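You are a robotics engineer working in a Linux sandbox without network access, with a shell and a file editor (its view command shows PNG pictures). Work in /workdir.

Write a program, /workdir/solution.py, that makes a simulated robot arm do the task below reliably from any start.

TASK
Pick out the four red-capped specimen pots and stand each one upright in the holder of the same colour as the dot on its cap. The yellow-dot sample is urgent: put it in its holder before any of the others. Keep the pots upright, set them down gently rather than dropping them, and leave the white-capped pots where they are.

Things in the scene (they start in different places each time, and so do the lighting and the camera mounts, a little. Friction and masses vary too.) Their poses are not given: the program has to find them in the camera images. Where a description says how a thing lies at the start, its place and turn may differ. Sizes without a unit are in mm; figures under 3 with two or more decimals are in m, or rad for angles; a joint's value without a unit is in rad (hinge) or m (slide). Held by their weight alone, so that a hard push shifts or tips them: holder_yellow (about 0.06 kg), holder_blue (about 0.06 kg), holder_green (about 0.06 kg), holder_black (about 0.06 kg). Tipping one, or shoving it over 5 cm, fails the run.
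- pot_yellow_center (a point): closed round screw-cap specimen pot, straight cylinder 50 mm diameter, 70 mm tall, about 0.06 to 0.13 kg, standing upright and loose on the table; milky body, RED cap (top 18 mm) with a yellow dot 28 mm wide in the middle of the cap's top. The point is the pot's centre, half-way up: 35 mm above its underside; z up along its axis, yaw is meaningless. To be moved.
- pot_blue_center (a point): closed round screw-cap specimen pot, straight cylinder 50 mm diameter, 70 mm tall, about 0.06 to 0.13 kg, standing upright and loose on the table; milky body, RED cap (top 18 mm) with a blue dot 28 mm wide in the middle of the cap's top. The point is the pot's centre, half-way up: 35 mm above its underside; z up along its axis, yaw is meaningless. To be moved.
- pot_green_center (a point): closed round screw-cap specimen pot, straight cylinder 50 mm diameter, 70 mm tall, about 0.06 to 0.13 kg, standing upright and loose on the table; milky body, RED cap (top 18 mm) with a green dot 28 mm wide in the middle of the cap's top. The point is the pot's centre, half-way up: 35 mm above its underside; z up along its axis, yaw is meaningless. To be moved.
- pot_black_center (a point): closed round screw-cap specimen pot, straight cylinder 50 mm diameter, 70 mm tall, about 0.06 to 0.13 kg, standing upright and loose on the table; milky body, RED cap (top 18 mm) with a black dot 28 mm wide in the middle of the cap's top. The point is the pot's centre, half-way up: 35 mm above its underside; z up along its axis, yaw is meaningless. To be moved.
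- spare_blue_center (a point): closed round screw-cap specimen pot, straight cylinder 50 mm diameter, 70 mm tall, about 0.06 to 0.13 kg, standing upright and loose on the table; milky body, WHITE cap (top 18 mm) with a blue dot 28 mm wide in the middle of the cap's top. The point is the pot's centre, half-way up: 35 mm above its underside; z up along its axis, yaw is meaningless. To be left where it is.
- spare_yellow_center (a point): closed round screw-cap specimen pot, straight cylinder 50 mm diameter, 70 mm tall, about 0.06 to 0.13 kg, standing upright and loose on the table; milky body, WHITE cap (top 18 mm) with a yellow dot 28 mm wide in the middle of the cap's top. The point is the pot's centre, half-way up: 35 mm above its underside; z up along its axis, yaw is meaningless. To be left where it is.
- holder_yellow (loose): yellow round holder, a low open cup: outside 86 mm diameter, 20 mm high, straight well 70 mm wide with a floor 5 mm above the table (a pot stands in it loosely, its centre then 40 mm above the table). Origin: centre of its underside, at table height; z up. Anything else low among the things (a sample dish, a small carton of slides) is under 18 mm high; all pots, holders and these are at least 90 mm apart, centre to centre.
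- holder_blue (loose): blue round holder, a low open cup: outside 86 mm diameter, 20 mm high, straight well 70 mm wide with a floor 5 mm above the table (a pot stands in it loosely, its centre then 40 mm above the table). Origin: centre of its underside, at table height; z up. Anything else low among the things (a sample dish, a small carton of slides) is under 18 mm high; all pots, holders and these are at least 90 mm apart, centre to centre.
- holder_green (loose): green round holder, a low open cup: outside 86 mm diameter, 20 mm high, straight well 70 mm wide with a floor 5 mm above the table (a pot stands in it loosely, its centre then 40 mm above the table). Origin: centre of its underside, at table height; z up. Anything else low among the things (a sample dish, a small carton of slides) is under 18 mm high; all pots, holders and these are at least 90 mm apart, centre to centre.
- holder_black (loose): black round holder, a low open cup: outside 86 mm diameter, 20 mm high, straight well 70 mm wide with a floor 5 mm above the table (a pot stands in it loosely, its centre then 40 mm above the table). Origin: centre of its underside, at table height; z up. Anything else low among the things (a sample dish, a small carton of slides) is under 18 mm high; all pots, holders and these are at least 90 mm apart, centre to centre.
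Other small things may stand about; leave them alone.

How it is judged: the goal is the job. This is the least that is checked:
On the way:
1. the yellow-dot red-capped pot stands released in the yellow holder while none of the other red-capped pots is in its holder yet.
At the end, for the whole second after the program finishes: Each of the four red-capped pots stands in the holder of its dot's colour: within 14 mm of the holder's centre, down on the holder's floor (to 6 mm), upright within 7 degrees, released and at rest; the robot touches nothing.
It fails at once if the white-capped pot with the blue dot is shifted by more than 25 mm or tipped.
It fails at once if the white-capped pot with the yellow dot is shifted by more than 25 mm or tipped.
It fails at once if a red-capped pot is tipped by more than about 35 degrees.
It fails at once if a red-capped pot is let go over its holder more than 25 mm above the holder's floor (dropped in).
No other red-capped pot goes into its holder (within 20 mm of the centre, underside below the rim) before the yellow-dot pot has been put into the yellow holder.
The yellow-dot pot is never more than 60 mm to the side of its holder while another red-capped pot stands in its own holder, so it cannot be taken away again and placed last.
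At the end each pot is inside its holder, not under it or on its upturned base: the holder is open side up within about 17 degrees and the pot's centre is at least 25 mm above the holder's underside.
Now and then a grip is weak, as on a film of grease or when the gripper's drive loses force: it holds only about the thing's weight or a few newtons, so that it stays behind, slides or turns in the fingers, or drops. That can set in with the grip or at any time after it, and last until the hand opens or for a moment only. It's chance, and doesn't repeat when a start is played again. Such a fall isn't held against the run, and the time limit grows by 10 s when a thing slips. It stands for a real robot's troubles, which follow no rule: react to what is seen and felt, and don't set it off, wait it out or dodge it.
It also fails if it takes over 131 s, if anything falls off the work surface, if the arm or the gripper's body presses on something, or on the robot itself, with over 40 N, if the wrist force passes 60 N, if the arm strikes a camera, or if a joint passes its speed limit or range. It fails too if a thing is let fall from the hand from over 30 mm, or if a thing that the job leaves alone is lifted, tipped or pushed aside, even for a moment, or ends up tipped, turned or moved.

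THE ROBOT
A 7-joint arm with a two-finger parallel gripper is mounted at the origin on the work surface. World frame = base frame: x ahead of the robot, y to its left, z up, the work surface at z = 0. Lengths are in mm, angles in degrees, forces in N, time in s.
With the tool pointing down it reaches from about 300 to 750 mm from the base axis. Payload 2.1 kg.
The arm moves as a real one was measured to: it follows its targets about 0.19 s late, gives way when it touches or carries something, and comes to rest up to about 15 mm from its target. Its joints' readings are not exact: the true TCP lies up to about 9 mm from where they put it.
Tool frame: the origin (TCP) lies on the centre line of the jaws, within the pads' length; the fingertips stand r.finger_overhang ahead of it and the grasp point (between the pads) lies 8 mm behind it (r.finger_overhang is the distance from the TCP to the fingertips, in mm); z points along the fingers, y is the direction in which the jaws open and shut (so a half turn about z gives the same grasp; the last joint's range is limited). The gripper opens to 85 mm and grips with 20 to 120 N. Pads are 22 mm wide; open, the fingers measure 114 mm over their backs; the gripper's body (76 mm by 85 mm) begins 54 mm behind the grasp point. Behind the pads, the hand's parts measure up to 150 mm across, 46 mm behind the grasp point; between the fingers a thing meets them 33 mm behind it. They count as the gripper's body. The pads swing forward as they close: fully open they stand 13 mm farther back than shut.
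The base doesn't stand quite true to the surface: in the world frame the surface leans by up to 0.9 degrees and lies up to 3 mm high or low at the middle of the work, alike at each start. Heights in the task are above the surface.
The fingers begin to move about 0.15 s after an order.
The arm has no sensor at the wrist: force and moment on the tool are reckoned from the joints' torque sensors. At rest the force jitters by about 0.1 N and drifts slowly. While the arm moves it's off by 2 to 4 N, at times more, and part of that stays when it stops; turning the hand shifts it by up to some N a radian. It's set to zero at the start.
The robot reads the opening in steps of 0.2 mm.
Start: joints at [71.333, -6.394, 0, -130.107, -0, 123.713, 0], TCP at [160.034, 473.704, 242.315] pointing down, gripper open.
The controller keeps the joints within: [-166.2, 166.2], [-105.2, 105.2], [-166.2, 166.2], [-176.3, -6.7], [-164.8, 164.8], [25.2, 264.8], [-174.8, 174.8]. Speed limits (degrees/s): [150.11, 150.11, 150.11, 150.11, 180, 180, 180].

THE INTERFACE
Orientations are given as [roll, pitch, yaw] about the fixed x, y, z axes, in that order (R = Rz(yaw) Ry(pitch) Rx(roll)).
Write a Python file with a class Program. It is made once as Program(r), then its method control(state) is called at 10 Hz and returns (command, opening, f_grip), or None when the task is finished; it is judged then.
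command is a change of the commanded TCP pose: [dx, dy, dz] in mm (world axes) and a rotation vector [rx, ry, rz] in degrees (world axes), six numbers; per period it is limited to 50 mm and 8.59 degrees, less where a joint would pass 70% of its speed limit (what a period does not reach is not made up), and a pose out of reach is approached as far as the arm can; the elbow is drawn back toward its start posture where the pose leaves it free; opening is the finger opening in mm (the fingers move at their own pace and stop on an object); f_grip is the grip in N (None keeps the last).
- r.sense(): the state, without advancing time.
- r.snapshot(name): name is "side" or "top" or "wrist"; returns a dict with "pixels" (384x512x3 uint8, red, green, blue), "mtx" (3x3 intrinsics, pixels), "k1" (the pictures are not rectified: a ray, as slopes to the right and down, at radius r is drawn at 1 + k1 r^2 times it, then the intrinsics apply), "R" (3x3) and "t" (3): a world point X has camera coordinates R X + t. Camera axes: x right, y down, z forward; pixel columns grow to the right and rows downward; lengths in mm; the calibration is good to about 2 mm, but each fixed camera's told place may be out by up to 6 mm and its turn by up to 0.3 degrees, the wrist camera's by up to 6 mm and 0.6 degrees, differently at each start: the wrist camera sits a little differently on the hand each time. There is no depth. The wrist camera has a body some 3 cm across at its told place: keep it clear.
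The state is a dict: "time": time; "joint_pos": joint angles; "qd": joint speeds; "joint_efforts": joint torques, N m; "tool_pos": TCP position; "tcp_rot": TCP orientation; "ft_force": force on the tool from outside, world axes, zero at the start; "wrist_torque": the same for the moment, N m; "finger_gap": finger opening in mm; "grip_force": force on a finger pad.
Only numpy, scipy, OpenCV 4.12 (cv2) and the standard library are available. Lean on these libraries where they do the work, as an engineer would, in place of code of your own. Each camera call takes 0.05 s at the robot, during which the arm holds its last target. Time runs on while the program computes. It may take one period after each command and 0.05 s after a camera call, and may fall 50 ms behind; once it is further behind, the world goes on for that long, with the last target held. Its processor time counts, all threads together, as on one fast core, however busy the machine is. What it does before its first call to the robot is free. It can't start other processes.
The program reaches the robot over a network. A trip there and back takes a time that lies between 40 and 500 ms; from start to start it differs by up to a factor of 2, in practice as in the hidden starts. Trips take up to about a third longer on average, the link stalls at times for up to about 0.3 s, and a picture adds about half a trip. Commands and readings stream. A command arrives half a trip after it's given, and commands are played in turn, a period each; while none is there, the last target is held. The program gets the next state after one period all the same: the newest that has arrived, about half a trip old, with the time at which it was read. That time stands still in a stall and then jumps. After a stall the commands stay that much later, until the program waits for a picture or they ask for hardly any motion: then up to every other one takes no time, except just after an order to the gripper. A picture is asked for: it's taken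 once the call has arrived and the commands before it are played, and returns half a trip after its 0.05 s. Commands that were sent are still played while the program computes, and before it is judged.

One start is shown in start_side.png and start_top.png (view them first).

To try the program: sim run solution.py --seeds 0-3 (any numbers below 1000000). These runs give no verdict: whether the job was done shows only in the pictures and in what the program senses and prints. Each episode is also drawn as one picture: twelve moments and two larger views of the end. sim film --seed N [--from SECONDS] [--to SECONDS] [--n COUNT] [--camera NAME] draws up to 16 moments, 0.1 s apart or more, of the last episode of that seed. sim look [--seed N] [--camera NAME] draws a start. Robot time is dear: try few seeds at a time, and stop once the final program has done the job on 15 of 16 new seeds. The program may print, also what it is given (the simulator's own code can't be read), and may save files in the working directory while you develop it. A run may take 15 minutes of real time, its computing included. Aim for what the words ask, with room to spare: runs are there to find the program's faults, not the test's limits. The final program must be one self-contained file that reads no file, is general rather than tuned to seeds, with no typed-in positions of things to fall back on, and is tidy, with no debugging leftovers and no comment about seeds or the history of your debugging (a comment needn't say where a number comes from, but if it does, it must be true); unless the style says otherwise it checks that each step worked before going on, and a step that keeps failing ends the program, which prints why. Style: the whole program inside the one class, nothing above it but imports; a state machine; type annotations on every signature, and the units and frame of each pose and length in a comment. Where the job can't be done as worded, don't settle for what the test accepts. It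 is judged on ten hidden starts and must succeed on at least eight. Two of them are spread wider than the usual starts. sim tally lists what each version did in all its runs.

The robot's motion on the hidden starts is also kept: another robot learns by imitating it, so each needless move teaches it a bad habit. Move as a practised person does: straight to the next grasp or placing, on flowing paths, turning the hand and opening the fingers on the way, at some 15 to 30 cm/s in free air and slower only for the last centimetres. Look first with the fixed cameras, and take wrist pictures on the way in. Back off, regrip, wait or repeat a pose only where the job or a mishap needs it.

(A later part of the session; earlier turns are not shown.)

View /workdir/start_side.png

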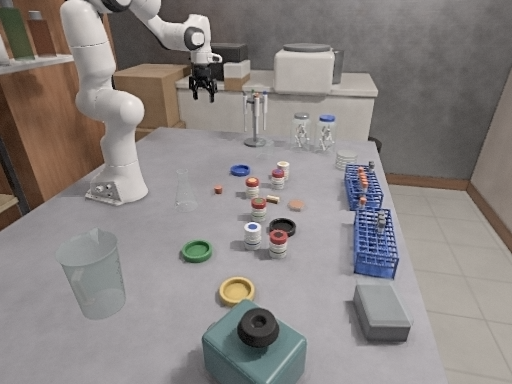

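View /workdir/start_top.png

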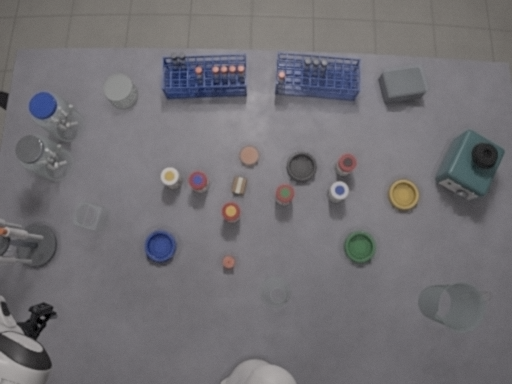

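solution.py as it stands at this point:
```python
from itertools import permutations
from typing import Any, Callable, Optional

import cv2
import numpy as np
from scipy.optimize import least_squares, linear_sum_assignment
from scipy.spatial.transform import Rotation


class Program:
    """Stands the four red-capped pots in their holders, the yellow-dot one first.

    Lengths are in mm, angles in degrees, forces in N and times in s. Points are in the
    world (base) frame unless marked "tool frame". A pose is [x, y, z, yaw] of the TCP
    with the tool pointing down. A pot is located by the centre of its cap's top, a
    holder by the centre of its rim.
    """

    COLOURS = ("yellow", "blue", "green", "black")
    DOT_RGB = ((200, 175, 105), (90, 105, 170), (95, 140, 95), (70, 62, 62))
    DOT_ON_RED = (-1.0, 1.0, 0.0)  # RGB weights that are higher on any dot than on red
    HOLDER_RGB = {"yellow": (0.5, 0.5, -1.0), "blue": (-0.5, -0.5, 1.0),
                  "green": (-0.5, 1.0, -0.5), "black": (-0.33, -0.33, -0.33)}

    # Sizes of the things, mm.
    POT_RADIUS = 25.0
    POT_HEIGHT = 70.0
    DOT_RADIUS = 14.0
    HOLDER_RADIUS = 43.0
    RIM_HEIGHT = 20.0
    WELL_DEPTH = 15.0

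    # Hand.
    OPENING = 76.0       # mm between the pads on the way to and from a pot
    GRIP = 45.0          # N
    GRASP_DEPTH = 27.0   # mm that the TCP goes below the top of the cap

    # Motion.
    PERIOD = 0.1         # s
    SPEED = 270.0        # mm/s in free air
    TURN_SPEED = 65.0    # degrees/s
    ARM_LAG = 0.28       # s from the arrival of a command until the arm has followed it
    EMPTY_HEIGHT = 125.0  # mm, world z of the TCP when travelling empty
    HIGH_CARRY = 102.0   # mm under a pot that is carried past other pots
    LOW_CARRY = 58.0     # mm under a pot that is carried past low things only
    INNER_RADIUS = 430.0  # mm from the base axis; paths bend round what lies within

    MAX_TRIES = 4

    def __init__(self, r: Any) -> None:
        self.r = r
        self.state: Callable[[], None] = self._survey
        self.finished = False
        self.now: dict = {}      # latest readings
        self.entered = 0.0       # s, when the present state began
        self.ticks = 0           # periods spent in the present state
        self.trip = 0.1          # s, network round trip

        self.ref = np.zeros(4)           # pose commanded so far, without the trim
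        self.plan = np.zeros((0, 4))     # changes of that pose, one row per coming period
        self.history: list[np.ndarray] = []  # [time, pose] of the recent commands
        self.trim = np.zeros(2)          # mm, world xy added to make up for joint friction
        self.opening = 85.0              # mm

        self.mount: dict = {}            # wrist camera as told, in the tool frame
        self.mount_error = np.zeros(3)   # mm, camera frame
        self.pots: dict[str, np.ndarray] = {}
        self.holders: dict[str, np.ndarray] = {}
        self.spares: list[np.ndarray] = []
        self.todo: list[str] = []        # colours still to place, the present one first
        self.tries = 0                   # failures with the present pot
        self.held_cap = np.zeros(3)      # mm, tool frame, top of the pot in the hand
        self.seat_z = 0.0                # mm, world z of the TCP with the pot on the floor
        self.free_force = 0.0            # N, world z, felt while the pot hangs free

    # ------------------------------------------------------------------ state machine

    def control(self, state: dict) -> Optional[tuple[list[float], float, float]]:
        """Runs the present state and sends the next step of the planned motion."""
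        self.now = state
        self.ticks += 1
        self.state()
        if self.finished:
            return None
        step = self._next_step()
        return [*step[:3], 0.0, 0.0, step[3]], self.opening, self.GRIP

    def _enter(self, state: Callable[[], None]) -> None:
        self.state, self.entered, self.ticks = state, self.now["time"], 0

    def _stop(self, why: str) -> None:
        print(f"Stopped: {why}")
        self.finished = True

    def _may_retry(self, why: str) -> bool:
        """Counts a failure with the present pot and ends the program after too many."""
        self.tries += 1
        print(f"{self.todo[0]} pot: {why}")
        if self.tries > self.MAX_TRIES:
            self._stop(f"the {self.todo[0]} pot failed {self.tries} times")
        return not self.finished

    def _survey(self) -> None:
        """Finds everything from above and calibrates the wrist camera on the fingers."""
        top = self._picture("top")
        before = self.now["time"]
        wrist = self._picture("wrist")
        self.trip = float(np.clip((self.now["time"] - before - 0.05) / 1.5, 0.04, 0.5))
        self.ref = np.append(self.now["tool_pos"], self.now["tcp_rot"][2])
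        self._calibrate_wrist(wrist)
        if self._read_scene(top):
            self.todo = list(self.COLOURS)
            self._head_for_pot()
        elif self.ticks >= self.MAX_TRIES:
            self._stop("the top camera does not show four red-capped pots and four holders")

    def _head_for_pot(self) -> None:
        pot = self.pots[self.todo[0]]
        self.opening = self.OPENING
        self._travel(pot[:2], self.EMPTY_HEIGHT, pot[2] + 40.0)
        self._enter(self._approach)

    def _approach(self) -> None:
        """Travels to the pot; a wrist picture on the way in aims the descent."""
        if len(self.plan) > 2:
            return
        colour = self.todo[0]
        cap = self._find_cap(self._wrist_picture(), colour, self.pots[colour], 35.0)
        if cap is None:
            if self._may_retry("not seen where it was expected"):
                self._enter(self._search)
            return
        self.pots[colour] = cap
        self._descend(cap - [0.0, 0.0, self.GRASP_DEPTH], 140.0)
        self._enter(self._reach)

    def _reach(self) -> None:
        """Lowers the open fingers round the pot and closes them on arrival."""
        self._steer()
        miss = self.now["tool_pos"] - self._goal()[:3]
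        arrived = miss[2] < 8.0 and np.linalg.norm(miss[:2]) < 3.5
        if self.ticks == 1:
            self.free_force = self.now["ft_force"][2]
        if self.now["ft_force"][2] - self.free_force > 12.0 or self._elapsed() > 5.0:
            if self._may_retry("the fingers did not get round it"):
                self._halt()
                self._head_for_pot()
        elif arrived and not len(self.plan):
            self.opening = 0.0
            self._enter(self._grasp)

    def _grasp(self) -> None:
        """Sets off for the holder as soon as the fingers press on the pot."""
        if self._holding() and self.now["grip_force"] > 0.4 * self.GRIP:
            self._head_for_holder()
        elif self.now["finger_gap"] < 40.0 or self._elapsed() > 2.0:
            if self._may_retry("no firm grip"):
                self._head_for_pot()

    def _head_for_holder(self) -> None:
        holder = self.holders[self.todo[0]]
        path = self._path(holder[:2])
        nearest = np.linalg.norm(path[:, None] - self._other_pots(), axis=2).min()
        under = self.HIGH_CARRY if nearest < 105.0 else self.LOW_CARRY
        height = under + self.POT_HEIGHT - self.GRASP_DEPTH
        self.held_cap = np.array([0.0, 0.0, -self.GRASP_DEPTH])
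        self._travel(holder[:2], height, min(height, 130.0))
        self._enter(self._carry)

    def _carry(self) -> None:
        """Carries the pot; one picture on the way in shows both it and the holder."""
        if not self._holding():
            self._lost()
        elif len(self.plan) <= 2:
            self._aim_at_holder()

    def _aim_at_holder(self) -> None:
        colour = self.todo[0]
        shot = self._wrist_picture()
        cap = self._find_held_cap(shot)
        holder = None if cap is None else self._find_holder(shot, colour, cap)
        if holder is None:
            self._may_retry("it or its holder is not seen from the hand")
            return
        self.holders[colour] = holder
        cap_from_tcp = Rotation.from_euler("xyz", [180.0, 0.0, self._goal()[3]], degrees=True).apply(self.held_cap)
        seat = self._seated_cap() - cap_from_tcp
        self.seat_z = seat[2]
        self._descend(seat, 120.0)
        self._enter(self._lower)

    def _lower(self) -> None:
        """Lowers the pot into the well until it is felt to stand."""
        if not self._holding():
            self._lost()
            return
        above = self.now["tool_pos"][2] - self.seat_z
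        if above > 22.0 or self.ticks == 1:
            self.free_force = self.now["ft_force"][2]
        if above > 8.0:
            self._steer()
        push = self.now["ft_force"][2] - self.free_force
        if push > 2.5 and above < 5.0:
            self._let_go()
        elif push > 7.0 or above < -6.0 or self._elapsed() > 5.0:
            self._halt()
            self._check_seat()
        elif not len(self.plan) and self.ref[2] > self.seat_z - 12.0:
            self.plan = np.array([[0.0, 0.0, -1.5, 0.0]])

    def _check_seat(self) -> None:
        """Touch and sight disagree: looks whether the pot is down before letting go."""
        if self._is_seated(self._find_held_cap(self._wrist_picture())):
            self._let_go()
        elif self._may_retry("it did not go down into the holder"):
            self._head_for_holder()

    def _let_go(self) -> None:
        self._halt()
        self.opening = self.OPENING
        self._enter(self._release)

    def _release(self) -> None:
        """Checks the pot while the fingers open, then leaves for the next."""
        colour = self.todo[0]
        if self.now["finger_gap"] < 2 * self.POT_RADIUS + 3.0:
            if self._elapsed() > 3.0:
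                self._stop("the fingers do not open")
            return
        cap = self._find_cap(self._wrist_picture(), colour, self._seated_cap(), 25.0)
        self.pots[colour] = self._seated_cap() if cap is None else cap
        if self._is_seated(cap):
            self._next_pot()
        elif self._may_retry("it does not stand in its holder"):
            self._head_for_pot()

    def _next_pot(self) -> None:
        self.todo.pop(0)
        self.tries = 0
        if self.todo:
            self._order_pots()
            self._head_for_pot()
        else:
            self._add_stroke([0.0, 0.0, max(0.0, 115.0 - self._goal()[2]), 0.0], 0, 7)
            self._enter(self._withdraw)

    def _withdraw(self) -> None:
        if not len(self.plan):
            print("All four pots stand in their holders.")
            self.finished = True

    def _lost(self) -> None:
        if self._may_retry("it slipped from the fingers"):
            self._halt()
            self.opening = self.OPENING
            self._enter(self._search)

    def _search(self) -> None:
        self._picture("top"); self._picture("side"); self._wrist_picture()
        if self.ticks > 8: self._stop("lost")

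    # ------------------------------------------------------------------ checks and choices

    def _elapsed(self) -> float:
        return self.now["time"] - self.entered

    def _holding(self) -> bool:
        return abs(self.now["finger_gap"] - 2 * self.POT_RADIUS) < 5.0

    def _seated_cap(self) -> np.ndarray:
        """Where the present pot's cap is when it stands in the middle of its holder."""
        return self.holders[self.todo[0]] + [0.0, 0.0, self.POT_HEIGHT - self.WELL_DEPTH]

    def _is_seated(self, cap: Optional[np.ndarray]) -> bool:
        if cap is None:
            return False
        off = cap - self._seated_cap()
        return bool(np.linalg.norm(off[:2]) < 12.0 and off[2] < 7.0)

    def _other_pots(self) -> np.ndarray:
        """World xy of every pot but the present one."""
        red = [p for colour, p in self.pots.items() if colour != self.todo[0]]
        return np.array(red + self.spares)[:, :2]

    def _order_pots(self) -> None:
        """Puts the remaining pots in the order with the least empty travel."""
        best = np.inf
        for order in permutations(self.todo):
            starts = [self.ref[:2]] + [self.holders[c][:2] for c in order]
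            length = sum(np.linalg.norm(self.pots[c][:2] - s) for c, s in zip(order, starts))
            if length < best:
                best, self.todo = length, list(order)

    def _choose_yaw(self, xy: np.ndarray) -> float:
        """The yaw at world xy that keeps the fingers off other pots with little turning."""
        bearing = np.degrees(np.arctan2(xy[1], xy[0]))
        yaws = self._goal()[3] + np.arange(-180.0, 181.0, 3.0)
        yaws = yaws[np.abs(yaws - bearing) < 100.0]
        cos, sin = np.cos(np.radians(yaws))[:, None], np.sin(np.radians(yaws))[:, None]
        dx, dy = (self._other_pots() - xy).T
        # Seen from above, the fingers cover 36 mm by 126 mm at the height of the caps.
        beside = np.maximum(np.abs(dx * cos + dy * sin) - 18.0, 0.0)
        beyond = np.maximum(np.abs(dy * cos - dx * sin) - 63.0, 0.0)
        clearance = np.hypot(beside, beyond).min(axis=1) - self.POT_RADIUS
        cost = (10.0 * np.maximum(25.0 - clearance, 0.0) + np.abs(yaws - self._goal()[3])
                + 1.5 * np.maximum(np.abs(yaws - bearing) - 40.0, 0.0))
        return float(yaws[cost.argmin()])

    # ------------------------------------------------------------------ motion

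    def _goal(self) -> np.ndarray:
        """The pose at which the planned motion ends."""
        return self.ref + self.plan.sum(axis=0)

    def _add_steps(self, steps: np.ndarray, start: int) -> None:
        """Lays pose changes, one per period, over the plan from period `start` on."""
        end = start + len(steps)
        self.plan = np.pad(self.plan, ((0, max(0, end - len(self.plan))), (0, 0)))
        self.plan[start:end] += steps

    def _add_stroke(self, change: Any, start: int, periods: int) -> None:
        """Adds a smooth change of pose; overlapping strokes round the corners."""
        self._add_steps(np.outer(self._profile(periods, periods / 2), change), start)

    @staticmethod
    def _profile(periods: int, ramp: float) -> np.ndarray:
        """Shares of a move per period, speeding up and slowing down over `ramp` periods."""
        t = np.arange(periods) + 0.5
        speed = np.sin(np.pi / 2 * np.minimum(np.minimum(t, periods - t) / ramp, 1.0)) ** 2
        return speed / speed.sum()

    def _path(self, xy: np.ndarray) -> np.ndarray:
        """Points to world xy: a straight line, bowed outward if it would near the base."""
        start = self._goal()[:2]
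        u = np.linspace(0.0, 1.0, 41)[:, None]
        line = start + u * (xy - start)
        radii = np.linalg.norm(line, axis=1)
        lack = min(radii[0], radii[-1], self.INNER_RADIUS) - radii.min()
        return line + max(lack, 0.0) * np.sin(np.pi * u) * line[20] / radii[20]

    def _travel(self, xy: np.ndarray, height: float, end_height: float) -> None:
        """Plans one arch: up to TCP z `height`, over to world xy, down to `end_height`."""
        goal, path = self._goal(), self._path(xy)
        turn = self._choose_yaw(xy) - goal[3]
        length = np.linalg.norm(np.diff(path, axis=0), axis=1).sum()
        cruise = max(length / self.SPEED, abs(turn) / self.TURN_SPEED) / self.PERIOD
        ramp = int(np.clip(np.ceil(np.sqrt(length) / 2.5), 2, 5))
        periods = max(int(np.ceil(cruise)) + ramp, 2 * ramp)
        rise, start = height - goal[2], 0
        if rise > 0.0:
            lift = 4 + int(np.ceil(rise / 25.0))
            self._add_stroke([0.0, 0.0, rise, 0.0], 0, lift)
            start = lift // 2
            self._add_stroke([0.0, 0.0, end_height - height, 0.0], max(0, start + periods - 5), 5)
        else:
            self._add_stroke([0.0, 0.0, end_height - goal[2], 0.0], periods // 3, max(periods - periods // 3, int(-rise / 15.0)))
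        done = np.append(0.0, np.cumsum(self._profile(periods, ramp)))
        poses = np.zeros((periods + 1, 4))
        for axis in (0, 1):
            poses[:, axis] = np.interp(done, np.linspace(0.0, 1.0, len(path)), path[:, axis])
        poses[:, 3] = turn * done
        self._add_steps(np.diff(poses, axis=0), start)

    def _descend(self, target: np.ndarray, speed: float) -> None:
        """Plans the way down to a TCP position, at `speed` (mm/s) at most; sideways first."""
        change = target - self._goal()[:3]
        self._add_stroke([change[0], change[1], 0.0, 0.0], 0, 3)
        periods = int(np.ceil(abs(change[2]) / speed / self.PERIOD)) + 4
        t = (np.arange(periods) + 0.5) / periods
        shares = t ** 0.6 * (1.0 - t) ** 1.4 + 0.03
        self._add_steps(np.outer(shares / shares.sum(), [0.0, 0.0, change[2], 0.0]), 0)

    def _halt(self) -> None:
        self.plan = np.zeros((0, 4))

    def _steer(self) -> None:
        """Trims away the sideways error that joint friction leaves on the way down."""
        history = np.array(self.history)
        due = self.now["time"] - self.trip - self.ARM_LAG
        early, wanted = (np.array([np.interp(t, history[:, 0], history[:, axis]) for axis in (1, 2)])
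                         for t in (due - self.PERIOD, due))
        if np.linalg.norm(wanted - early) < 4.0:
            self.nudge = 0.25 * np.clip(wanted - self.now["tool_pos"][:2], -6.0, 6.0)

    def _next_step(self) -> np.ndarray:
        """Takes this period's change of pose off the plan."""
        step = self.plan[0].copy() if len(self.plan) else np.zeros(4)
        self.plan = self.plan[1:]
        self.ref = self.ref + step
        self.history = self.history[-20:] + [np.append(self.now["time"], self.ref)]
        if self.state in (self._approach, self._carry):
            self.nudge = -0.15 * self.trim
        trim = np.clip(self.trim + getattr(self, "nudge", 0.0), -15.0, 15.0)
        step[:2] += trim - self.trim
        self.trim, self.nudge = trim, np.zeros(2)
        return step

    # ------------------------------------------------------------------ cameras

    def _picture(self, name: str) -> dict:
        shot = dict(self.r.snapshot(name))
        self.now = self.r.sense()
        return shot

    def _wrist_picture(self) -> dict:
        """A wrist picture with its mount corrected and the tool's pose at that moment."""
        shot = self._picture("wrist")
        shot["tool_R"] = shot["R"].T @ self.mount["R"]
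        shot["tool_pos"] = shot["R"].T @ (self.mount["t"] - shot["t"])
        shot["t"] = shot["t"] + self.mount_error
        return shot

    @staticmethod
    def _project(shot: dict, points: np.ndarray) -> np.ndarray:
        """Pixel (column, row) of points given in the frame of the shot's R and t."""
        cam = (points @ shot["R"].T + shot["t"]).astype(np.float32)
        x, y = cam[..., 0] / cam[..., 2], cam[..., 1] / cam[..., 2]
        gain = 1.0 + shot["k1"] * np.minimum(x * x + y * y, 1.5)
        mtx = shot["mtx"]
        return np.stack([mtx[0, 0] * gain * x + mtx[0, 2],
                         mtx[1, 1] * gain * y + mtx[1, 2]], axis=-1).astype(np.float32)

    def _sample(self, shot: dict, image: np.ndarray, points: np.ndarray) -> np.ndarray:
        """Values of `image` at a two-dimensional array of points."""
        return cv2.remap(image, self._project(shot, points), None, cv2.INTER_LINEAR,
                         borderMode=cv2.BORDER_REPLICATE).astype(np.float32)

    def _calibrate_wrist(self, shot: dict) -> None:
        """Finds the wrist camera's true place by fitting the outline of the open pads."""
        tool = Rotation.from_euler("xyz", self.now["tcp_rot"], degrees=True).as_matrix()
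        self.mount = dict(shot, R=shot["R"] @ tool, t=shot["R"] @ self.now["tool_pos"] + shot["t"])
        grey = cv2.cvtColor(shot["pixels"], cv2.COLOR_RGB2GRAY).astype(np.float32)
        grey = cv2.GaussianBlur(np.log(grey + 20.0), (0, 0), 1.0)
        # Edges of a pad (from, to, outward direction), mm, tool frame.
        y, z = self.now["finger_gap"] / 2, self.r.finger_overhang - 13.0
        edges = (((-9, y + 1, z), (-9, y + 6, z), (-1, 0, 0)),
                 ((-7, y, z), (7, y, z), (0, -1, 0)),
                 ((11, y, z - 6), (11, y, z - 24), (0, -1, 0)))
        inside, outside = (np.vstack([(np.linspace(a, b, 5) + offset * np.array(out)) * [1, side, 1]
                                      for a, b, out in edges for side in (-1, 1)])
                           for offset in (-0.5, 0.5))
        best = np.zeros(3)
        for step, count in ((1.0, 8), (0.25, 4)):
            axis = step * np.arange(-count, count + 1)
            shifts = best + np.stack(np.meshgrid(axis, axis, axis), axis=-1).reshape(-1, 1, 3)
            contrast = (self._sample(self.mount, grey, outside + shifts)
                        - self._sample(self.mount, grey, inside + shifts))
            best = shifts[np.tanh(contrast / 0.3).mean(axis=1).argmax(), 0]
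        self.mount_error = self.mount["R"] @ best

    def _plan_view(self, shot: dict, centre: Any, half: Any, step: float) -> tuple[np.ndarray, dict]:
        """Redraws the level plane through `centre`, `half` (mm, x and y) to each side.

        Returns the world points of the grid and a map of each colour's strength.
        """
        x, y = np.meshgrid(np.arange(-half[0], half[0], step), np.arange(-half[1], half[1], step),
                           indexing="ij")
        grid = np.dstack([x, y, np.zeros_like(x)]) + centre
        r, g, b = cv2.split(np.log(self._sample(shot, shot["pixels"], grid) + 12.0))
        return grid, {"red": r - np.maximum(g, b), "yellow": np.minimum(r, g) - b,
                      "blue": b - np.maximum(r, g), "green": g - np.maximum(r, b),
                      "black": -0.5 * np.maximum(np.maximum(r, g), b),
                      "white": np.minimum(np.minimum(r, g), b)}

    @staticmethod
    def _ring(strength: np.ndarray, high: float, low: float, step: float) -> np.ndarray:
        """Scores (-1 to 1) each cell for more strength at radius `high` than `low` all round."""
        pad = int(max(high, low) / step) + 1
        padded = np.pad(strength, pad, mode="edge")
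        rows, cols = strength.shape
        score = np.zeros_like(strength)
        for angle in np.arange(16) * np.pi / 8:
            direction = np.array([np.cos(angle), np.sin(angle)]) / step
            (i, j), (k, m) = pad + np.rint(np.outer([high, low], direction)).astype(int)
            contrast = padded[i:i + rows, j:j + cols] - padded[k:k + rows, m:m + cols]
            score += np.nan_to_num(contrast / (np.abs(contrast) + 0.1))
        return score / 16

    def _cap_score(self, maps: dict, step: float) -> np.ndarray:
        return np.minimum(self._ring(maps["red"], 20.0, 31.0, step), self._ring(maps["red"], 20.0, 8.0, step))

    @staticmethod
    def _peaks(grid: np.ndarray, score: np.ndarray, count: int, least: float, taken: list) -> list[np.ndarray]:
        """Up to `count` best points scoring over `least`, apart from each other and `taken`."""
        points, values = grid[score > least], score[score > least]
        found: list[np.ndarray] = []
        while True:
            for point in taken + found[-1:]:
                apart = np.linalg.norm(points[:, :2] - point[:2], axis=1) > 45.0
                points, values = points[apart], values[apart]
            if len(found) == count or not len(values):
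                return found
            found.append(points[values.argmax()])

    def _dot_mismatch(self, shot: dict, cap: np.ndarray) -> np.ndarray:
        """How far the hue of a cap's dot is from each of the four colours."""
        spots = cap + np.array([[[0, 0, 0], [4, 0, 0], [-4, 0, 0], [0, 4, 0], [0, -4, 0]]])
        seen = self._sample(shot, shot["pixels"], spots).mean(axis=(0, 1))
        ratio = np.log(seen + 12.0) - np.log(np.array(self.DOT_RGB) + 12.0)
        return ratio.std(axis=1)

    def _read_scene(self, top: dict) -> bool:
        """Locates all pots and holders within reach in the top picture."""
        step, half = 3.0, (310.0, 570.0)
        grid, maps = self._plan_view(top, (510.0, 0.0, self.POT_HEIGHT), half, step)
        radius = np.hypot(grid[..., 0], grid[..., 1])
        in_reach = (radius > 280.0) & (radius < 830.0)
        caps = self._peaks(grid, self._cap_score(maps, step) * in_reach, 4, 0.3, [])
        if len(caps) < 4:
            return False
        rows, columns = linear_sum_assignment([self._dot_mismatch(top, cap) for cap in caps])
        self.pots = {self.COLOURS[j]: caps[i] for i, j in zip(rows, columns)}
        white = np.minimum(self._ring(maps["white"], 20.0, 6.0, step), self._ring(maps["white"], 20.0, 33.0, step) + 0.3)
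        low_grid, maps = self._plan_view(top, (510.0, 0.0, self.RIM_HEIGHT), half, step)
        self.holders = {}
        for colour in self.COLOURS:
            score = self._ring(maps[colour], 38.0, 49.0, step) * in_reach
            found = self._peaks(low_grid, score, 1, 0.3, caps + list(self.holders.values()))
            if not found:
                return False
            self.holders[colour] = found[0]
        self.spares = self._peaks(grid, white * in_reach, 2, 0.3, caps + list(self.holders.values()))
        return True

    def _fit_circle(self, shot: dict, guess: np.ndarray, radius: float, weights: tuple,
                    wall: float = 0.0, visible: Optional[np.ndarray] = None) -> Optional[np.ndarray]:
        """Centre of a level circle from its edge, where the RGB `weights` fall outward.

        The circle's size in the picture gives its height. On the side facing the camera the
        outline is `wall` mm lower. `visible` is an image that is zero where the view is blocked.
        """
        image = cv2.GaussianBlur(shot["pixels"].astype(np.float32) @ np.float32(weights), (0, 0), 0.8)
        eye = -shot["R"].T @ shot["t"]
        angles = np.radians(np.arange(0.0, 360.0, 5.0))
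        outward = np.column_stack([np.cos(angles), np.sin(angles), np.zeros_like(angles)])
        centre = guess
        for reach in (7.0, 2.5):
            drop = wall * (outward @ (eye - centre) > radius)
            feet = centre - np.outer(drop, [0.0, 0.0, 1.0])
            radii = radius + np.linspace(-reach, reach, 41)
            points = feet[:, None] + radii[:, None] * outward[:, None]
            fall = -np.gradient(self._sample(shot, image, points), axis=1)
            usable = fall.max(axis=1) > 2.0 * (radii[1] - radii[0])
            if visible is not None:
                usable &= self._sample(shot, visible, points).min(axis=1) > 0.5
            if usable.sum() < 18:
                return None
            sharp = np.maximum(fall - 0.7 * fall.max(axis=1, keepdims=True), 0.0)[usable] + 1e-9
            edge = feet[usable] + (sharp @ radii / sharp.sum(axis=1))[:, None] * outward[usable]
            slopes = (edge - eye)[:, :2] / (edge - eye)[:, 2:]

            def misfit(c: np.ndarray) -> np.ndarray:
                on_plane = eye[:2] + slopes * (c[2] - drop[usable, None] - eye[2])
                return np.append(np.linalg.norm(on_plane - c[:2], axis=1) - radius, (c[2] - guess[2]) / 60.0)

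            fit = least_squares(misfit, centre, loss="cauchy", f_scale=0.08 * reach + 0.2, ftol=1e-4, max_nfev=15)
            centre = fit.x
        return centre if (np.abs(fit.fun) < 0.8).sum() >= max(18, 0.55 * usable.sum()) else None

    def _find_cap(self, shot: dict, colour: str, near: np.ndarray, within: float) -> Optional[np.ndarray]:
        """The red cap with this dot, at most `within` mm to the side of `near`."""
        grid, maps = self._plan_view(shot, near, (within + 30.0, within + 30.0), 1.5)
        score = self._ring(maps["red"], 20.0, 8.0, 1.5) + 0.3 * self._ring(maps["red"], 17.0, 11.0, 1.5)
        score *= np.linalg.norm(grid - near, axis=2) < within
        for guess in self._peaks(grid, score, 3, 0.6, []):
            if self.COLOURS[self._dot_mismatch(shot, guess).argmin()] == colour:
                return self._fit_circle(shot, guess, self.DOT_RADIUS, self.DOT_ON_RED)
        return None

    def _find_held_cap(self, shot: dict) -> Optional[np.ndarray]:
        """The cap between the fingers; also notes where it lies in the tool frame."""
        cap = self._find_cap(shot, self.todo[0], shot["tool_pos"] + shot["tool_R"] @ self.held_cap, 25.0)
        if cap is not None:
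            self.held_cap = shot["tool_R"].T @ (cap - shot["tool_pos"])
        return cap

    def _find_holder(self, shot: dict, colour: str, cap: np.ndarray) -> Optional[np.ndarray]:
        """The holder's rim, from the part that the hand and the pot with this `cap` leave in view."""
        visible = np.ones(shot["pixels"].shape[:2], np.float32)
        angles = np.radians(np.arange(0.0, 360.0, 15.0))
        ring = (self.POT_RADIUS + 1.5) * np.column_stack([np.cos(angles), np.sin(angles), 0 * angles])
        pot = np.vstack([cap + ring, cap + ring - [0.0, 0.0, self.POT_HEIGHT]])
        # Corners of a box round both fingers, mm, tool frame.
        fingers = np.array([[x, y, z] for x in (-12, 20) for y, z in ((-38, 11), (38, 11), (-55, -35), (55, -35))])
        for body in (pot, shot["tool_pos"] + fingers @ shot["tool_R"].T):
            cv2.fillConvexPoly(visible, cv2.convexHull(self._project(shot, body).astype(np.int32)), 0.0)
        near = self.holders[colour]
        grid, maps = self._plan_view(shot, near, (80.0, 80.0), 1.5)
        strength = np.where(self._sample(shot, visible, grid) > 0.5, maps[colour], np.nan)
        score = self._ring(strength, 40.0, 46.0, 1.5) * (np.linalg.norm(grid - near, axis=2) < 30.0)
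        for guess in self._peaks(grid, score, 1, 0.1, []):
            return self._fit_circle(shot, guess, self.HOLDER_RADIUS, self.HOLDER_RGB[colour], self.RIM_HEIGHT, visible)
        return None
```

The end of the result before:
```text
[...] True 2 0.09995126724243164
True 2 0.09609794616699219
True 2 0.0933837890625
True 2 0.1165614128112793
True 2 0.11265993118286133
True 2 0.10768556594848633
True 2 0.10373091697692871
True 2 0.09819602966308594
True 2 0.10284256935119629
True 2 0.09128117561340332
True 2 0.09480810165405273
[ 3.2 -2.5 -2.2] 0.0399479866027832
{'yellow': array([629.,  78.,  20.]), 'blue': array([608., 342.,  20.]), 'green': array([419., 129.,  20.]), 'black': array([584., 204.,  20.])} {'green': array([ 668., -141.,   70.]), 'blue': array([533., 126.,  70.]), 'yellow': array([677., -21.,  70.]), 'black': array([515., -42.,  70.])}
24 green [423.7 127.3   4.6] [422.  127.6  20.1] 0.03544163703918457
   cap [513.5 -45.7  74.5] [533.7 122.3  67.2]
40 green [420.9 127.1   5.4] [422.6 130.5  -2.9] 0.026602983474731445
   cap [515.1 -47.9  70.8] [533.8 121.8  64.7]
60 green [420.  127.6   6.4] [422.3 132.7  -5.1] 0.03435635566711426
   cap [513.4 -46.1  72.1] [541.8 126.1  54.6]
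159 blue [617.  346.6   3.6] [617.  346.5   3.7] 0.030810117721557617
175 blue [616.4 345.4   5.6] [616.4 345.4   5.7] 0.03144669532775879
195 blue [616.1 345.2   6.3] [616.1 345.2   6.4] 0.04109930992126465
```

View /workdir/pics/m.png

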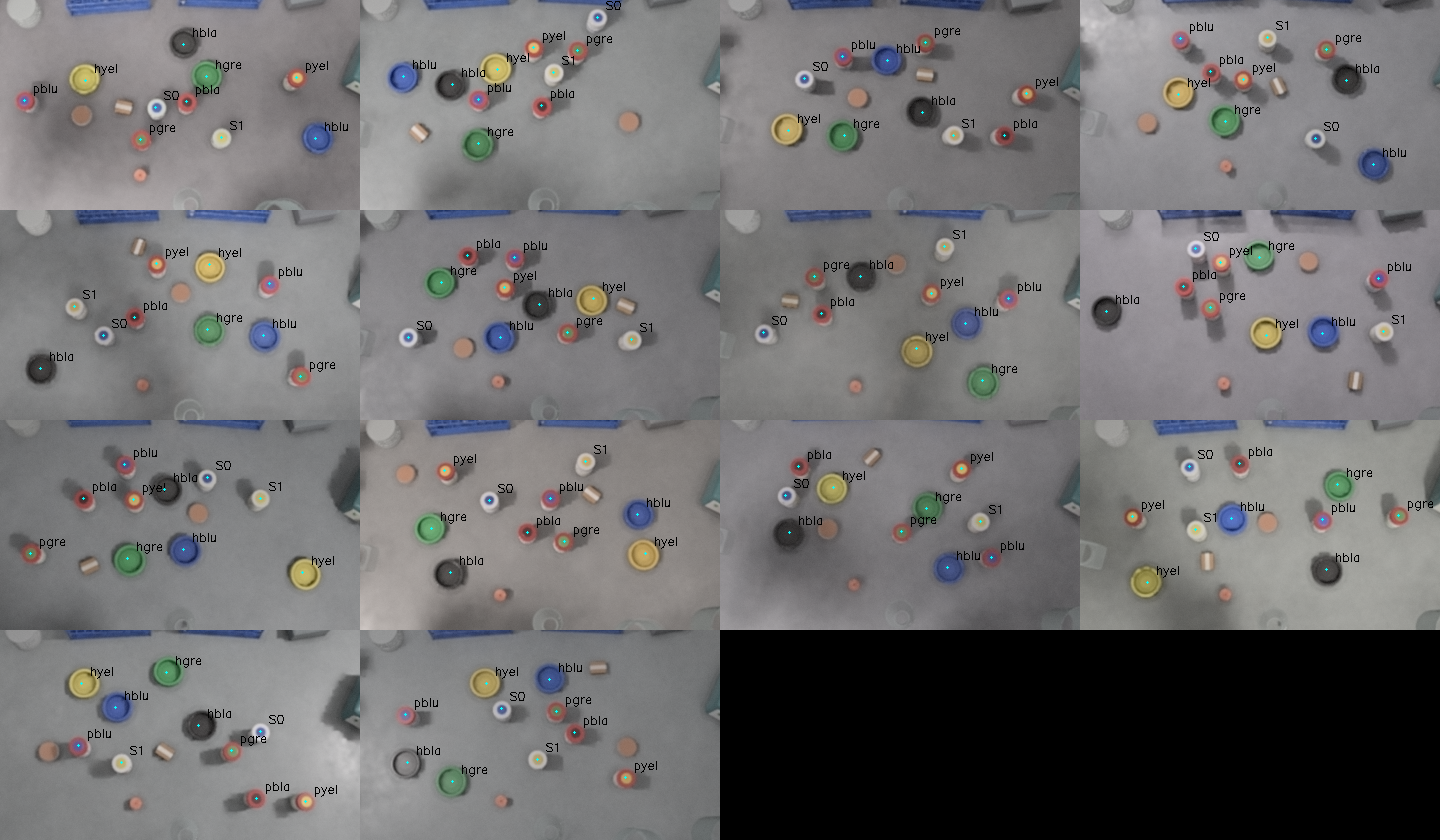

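```bash
cd /workdir; cat >> dev/off.py <<'E'
out=[]
for i,c,r,rr in [(2,(420,127.6,20),55,(35,43)),(8,(616,345,20),55,(35,43)),(1,(515,-48,70),55,(14,25))]:
    p._picture=lambda n: dict(sh[i][1]); w=p._wrist_picture()
    g,_=p._plan_view(w,c,(r,r),.2); im=p._sample(w,w['pixels'],g)[...,::-1]; im=np.clip(im*1.5,0,255).astype(np.uint8).copy()
    for q in rr: cv2.circle(im,(275,275),q*5,(255,255,0),1)
    out.append(im)
cv2.imwrite('pics/m.png',np.hstack(out))
E
python3 dev/off.py >/dev/null
```

View /workdir/pics/m.png

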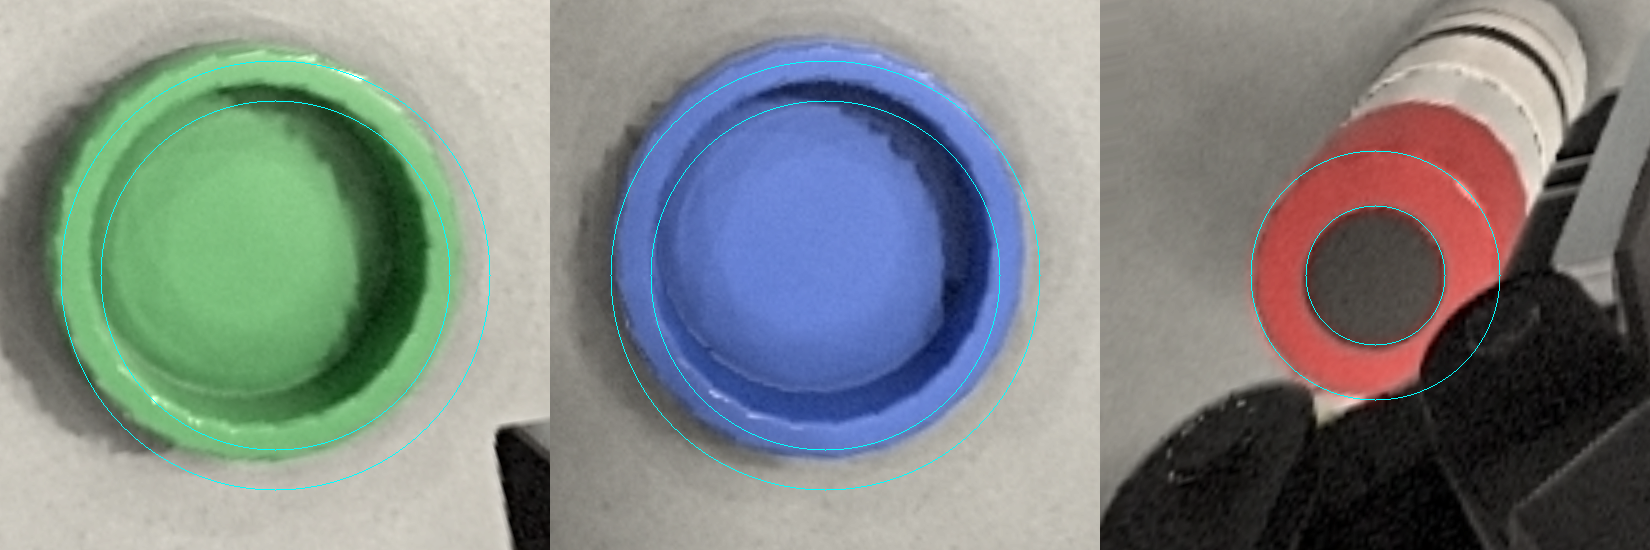

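```bash
cd /workdir; sed -i 's/HOLDER_RADIUS = 43.0/HOLDER_RADIUS = 41.0/; s/self._ring(strength, 40.0, 46.0, 1.5)/self._ring(strength, 38.0, 44.0, 1.5)/' solution.py
cat > dev/wrap.txt <<'E'

import pickle, time as _t, os
_Base=Program
class Program(_Base):
    def __init__(s,r):
        super().__init__(r); s.L=[]; s.S=[]; s.E=[]; s.id=None
        np.set_printoptions(precision=1,suppress=True,linewidth=200)
    def _picture(s,n):
        p=super()._picture(n); s.S.append((n,s.now['time'],s.state.__name__,dict(p),dict(s.now),list(s.todo))); return p
    def _find_cap(s,shot,colour,near,within):
        t=_t.process_time(); c=super()._find_cap(shot,colour,near,within); s.E.append((s.now['time'],'cap',colour,np.array(near),c,_t.process_time()-t)); return c
    def _find_holder(s,shot,colour,cap):
        t=_t.process_time(); c=super()._find_holder(shot,colour,cap); s.E.append((s.now['time'],'holder',colour,s.holders[colour].copy(),c,_t.process_time()-t)); return c
    def _enter(s,st):
        if st.__name__=='_grasp': print('%.1f'%s.now['time'],s.todo[0],'grasp miss',s.now['tool_pos']-s._goal()[:3],'cap',s.pots[s.todo[0]],'reach %.1f'%s._elapsed())
        if st.__name__=='_lower': s.h0=s.held_cap.copy()
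        if st.__name__=='_release': print('%.1f'%s.now['time'],'   held',s.held_cap,'holder',s.holders[s.todo[0]],'above %.1f push %.1f lower %.1f'%(s.now['tool_pos'][2]-s.seat_z,s.now['ft_force'][2]-s.free_force,s._elapsed()),end=' ')
        super()._enter(st)
    def _is_seated(s,cap):
        print('seat',None if cap is None else cap-s._seated_cap()); return super()._is_seated(cap)
    def _may_retry(s,why):
        print('!!! %.1f'%s.now['time'],s.state.__name__,end=' '); return super()._may_retry(why)
    def control(s,st):
        try: o=super().control(st)
        except Exception:
            import traceback; print(traceback.format_exc()); o=None
        s.L.append((st,s.state.__name__,s.ref.copy(),s.trim.copy(),s.opening))
        if o is None:
            s.id='%08x'%int(np.random.default_rng().integers(2**31)); print('log',s.id,'trip %.2f'%s.trip,'t %.1f'%st['time'])
            pickle.dump(dict(L=s.L,S=s.S,E=s.E,mount=s.mount,me=s.mount_error,pots=s.pots,holders=s.holders,spares=s.spares),open('/workdir/data/r%s.pkl'%s.id,'wb'))
        return o
E
cat > dev/run.sh <<'E'
cd /workdir; cat solution.py dev/wrap.txt $2 > dev/w.py; sim run dev/w.py --seeds $1
E
cat > dev/show.py <<'E'
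import sys,pickle,numpy as np,cv2
np.set_printoptions(precision=1,suppress=True,linewidth=200)
d=pickle.load(open(f'/workdir/data/r{sys.argv[1]}.pkl','rb')); a,b=float(sys.argv[2]),float(sys.argv[3])
for st,n,ref,trim,op in d['L']:
    if a<=st['time']<=b: print('%.2f'%st['time'],n,ref,st['tool_pos'],trim,'F',st['ft_force'],'gap %.1f g %.1f'%(st['finger_gap'],st['grip_force']))
for e in d['E']:
    if a<=e[0]<=b: print(*e)
ims=[cv2.putText(s[3]['pixels'][...,::-1].copy(),'%.1f %s'%(s[1],s[2]),(5,15),0,.5,(0,255,255)) for s in d['S'] if a<=s[1]<=b][:12]
while len(ims)%3: ims.append(ims[0]*0)
if ims: cv2.imwrite('/workdir/pics/m.png',np.vstack([np.hstack(ims[i:i+3]) for i in range(0,len(ims),3)]))
E
time bash dev/run.sh 0-1
```

```text
seed 0: ran (38.88 s, 0.08 s of it while the program computed)
  peaks (forces smoothed over 0.04 s; joint_speed as a share of its limit): {'wrist_N': 12.78, 'joint_speed': 0.32}
  printed:
    4.9 yellow grasp miss [-0.9  2.6 -0.5] cap [674.1 -31.3  71.6] reach 1.2
    8.4    held [ -3.9  -0.5 -23.3] holder [631.4  73.5  15. ] above 2.4 push 4.2 lower 1.5 seat [-3.7 -1.3  1.9]
    12.0 green grasp miss [-1.8  2.2  1.1] cap [ 666.6 -152.1   69.6] reach 1.1
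    16.7    held [ -6.7  -0.6 -24.4] holder [417.1 124.3  19.9] above -6.5 push 8.1 lower 1.9 seat [-1.2 -0.9 -5.6]
    20.1 black grasp miss [-1.5 -1.2  6.7] cap [513.8 -49.6  66.4] reach 1.1
    seat [ 5.6  0.1 -8.8]
    25.3    held [ -7.   -0.3 -26.6] holder [584.3 201.3  22.5] above -7.8 push 2.9 lower 2.5 seat [ 5.4  1.4 -9.4]
    29.2 blue grasp miss [-1.3 -3.1  1.7] cap [534.1 119.6  64.9] reach 1.8
    seat [ 5.1  2.1 12.2]
    !!! 33.7 _lower blue pot: it did not go down into the holder
    36.1    held [-10.4  -0.2 -26.9] holder [615.  344.3  15.1] above -2.6 push 2.7 lower 1.5 seat [-6.8 -4.1 -3. ]
    All four pots stand in their holders.
    log 374bd4d9 trip 0.11 t 37.4
seed 1: ran (45.58 s, 0.13 s of it while the program computed)
  peaks (forces smoothed over 0.04 s; joint_speed as a share of its limit): {'wrist_N': 8.07, 'joint_speed': 0.41}
  printed:
    5.6 yellow grasp miss [ 0.3  3.4 -0.4] cap [ 585.1 -367.8   79.3] reach 1.2
    11.1    held [ -2.9  -0.2 -21.9] holder [616.  232.2  16. ] above -0.4 push 2.9 lower 1.8 seat [ 1.5 -0.7 -0.8]
    14.6 blue grasp miss [-0.9 -1.6  4.2] cap [547.6 391.2  57.9] reach 1.1
    20.6    held [ -8.1  -0.  -29.2] holder [ 421.6 -433.6   28.7] above -3.7 push 5.9 lower 1.6 seat [ 7.9  0.5 -5.6]
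    25.3 green grasp miss [-3.3  0.2  2.4] cap [429.3  70.4  64.5] reach 1.2
    seat [ 2.6 -1.1 -9.9]
    29.7    held [ -4.1  -0.  -26.3] holder [ 610.  -118.3   34.7] above -10.0 push -0.2 lower 1.9 seat [  2.1  -1.7 -15.6]
    33.0 black grasp miss [-3.3 -0.9  0.3] cap [527.8 -59.3  66.3] reach 1.4
    !!! 35.1 _carry black pot: it or its holder is not seen from the hand
    seat [-2.4  2.4 -8.4]
    36.6    held [ -4.7   0.2 -28.2] holder [695.7 -45.1 103.3] above -9.5 push -0.5 lower 1.2 seat None
    !!! 37.1 _release black pot: it does not stand in its holder
    !!! 37.7 _approach black pot: not seen where it was expected
    Stopped: lost
    log 757d03f5 trip 0.09 t 43.6
seed 0 drawn, picture: /workdir/pics/film_5_0.png
seed 1 drawn, picture: /workdir/pics/film_5_1.png
2 run

real	1m52.637s
user	0m0.071s
sys	0m0.012s
```

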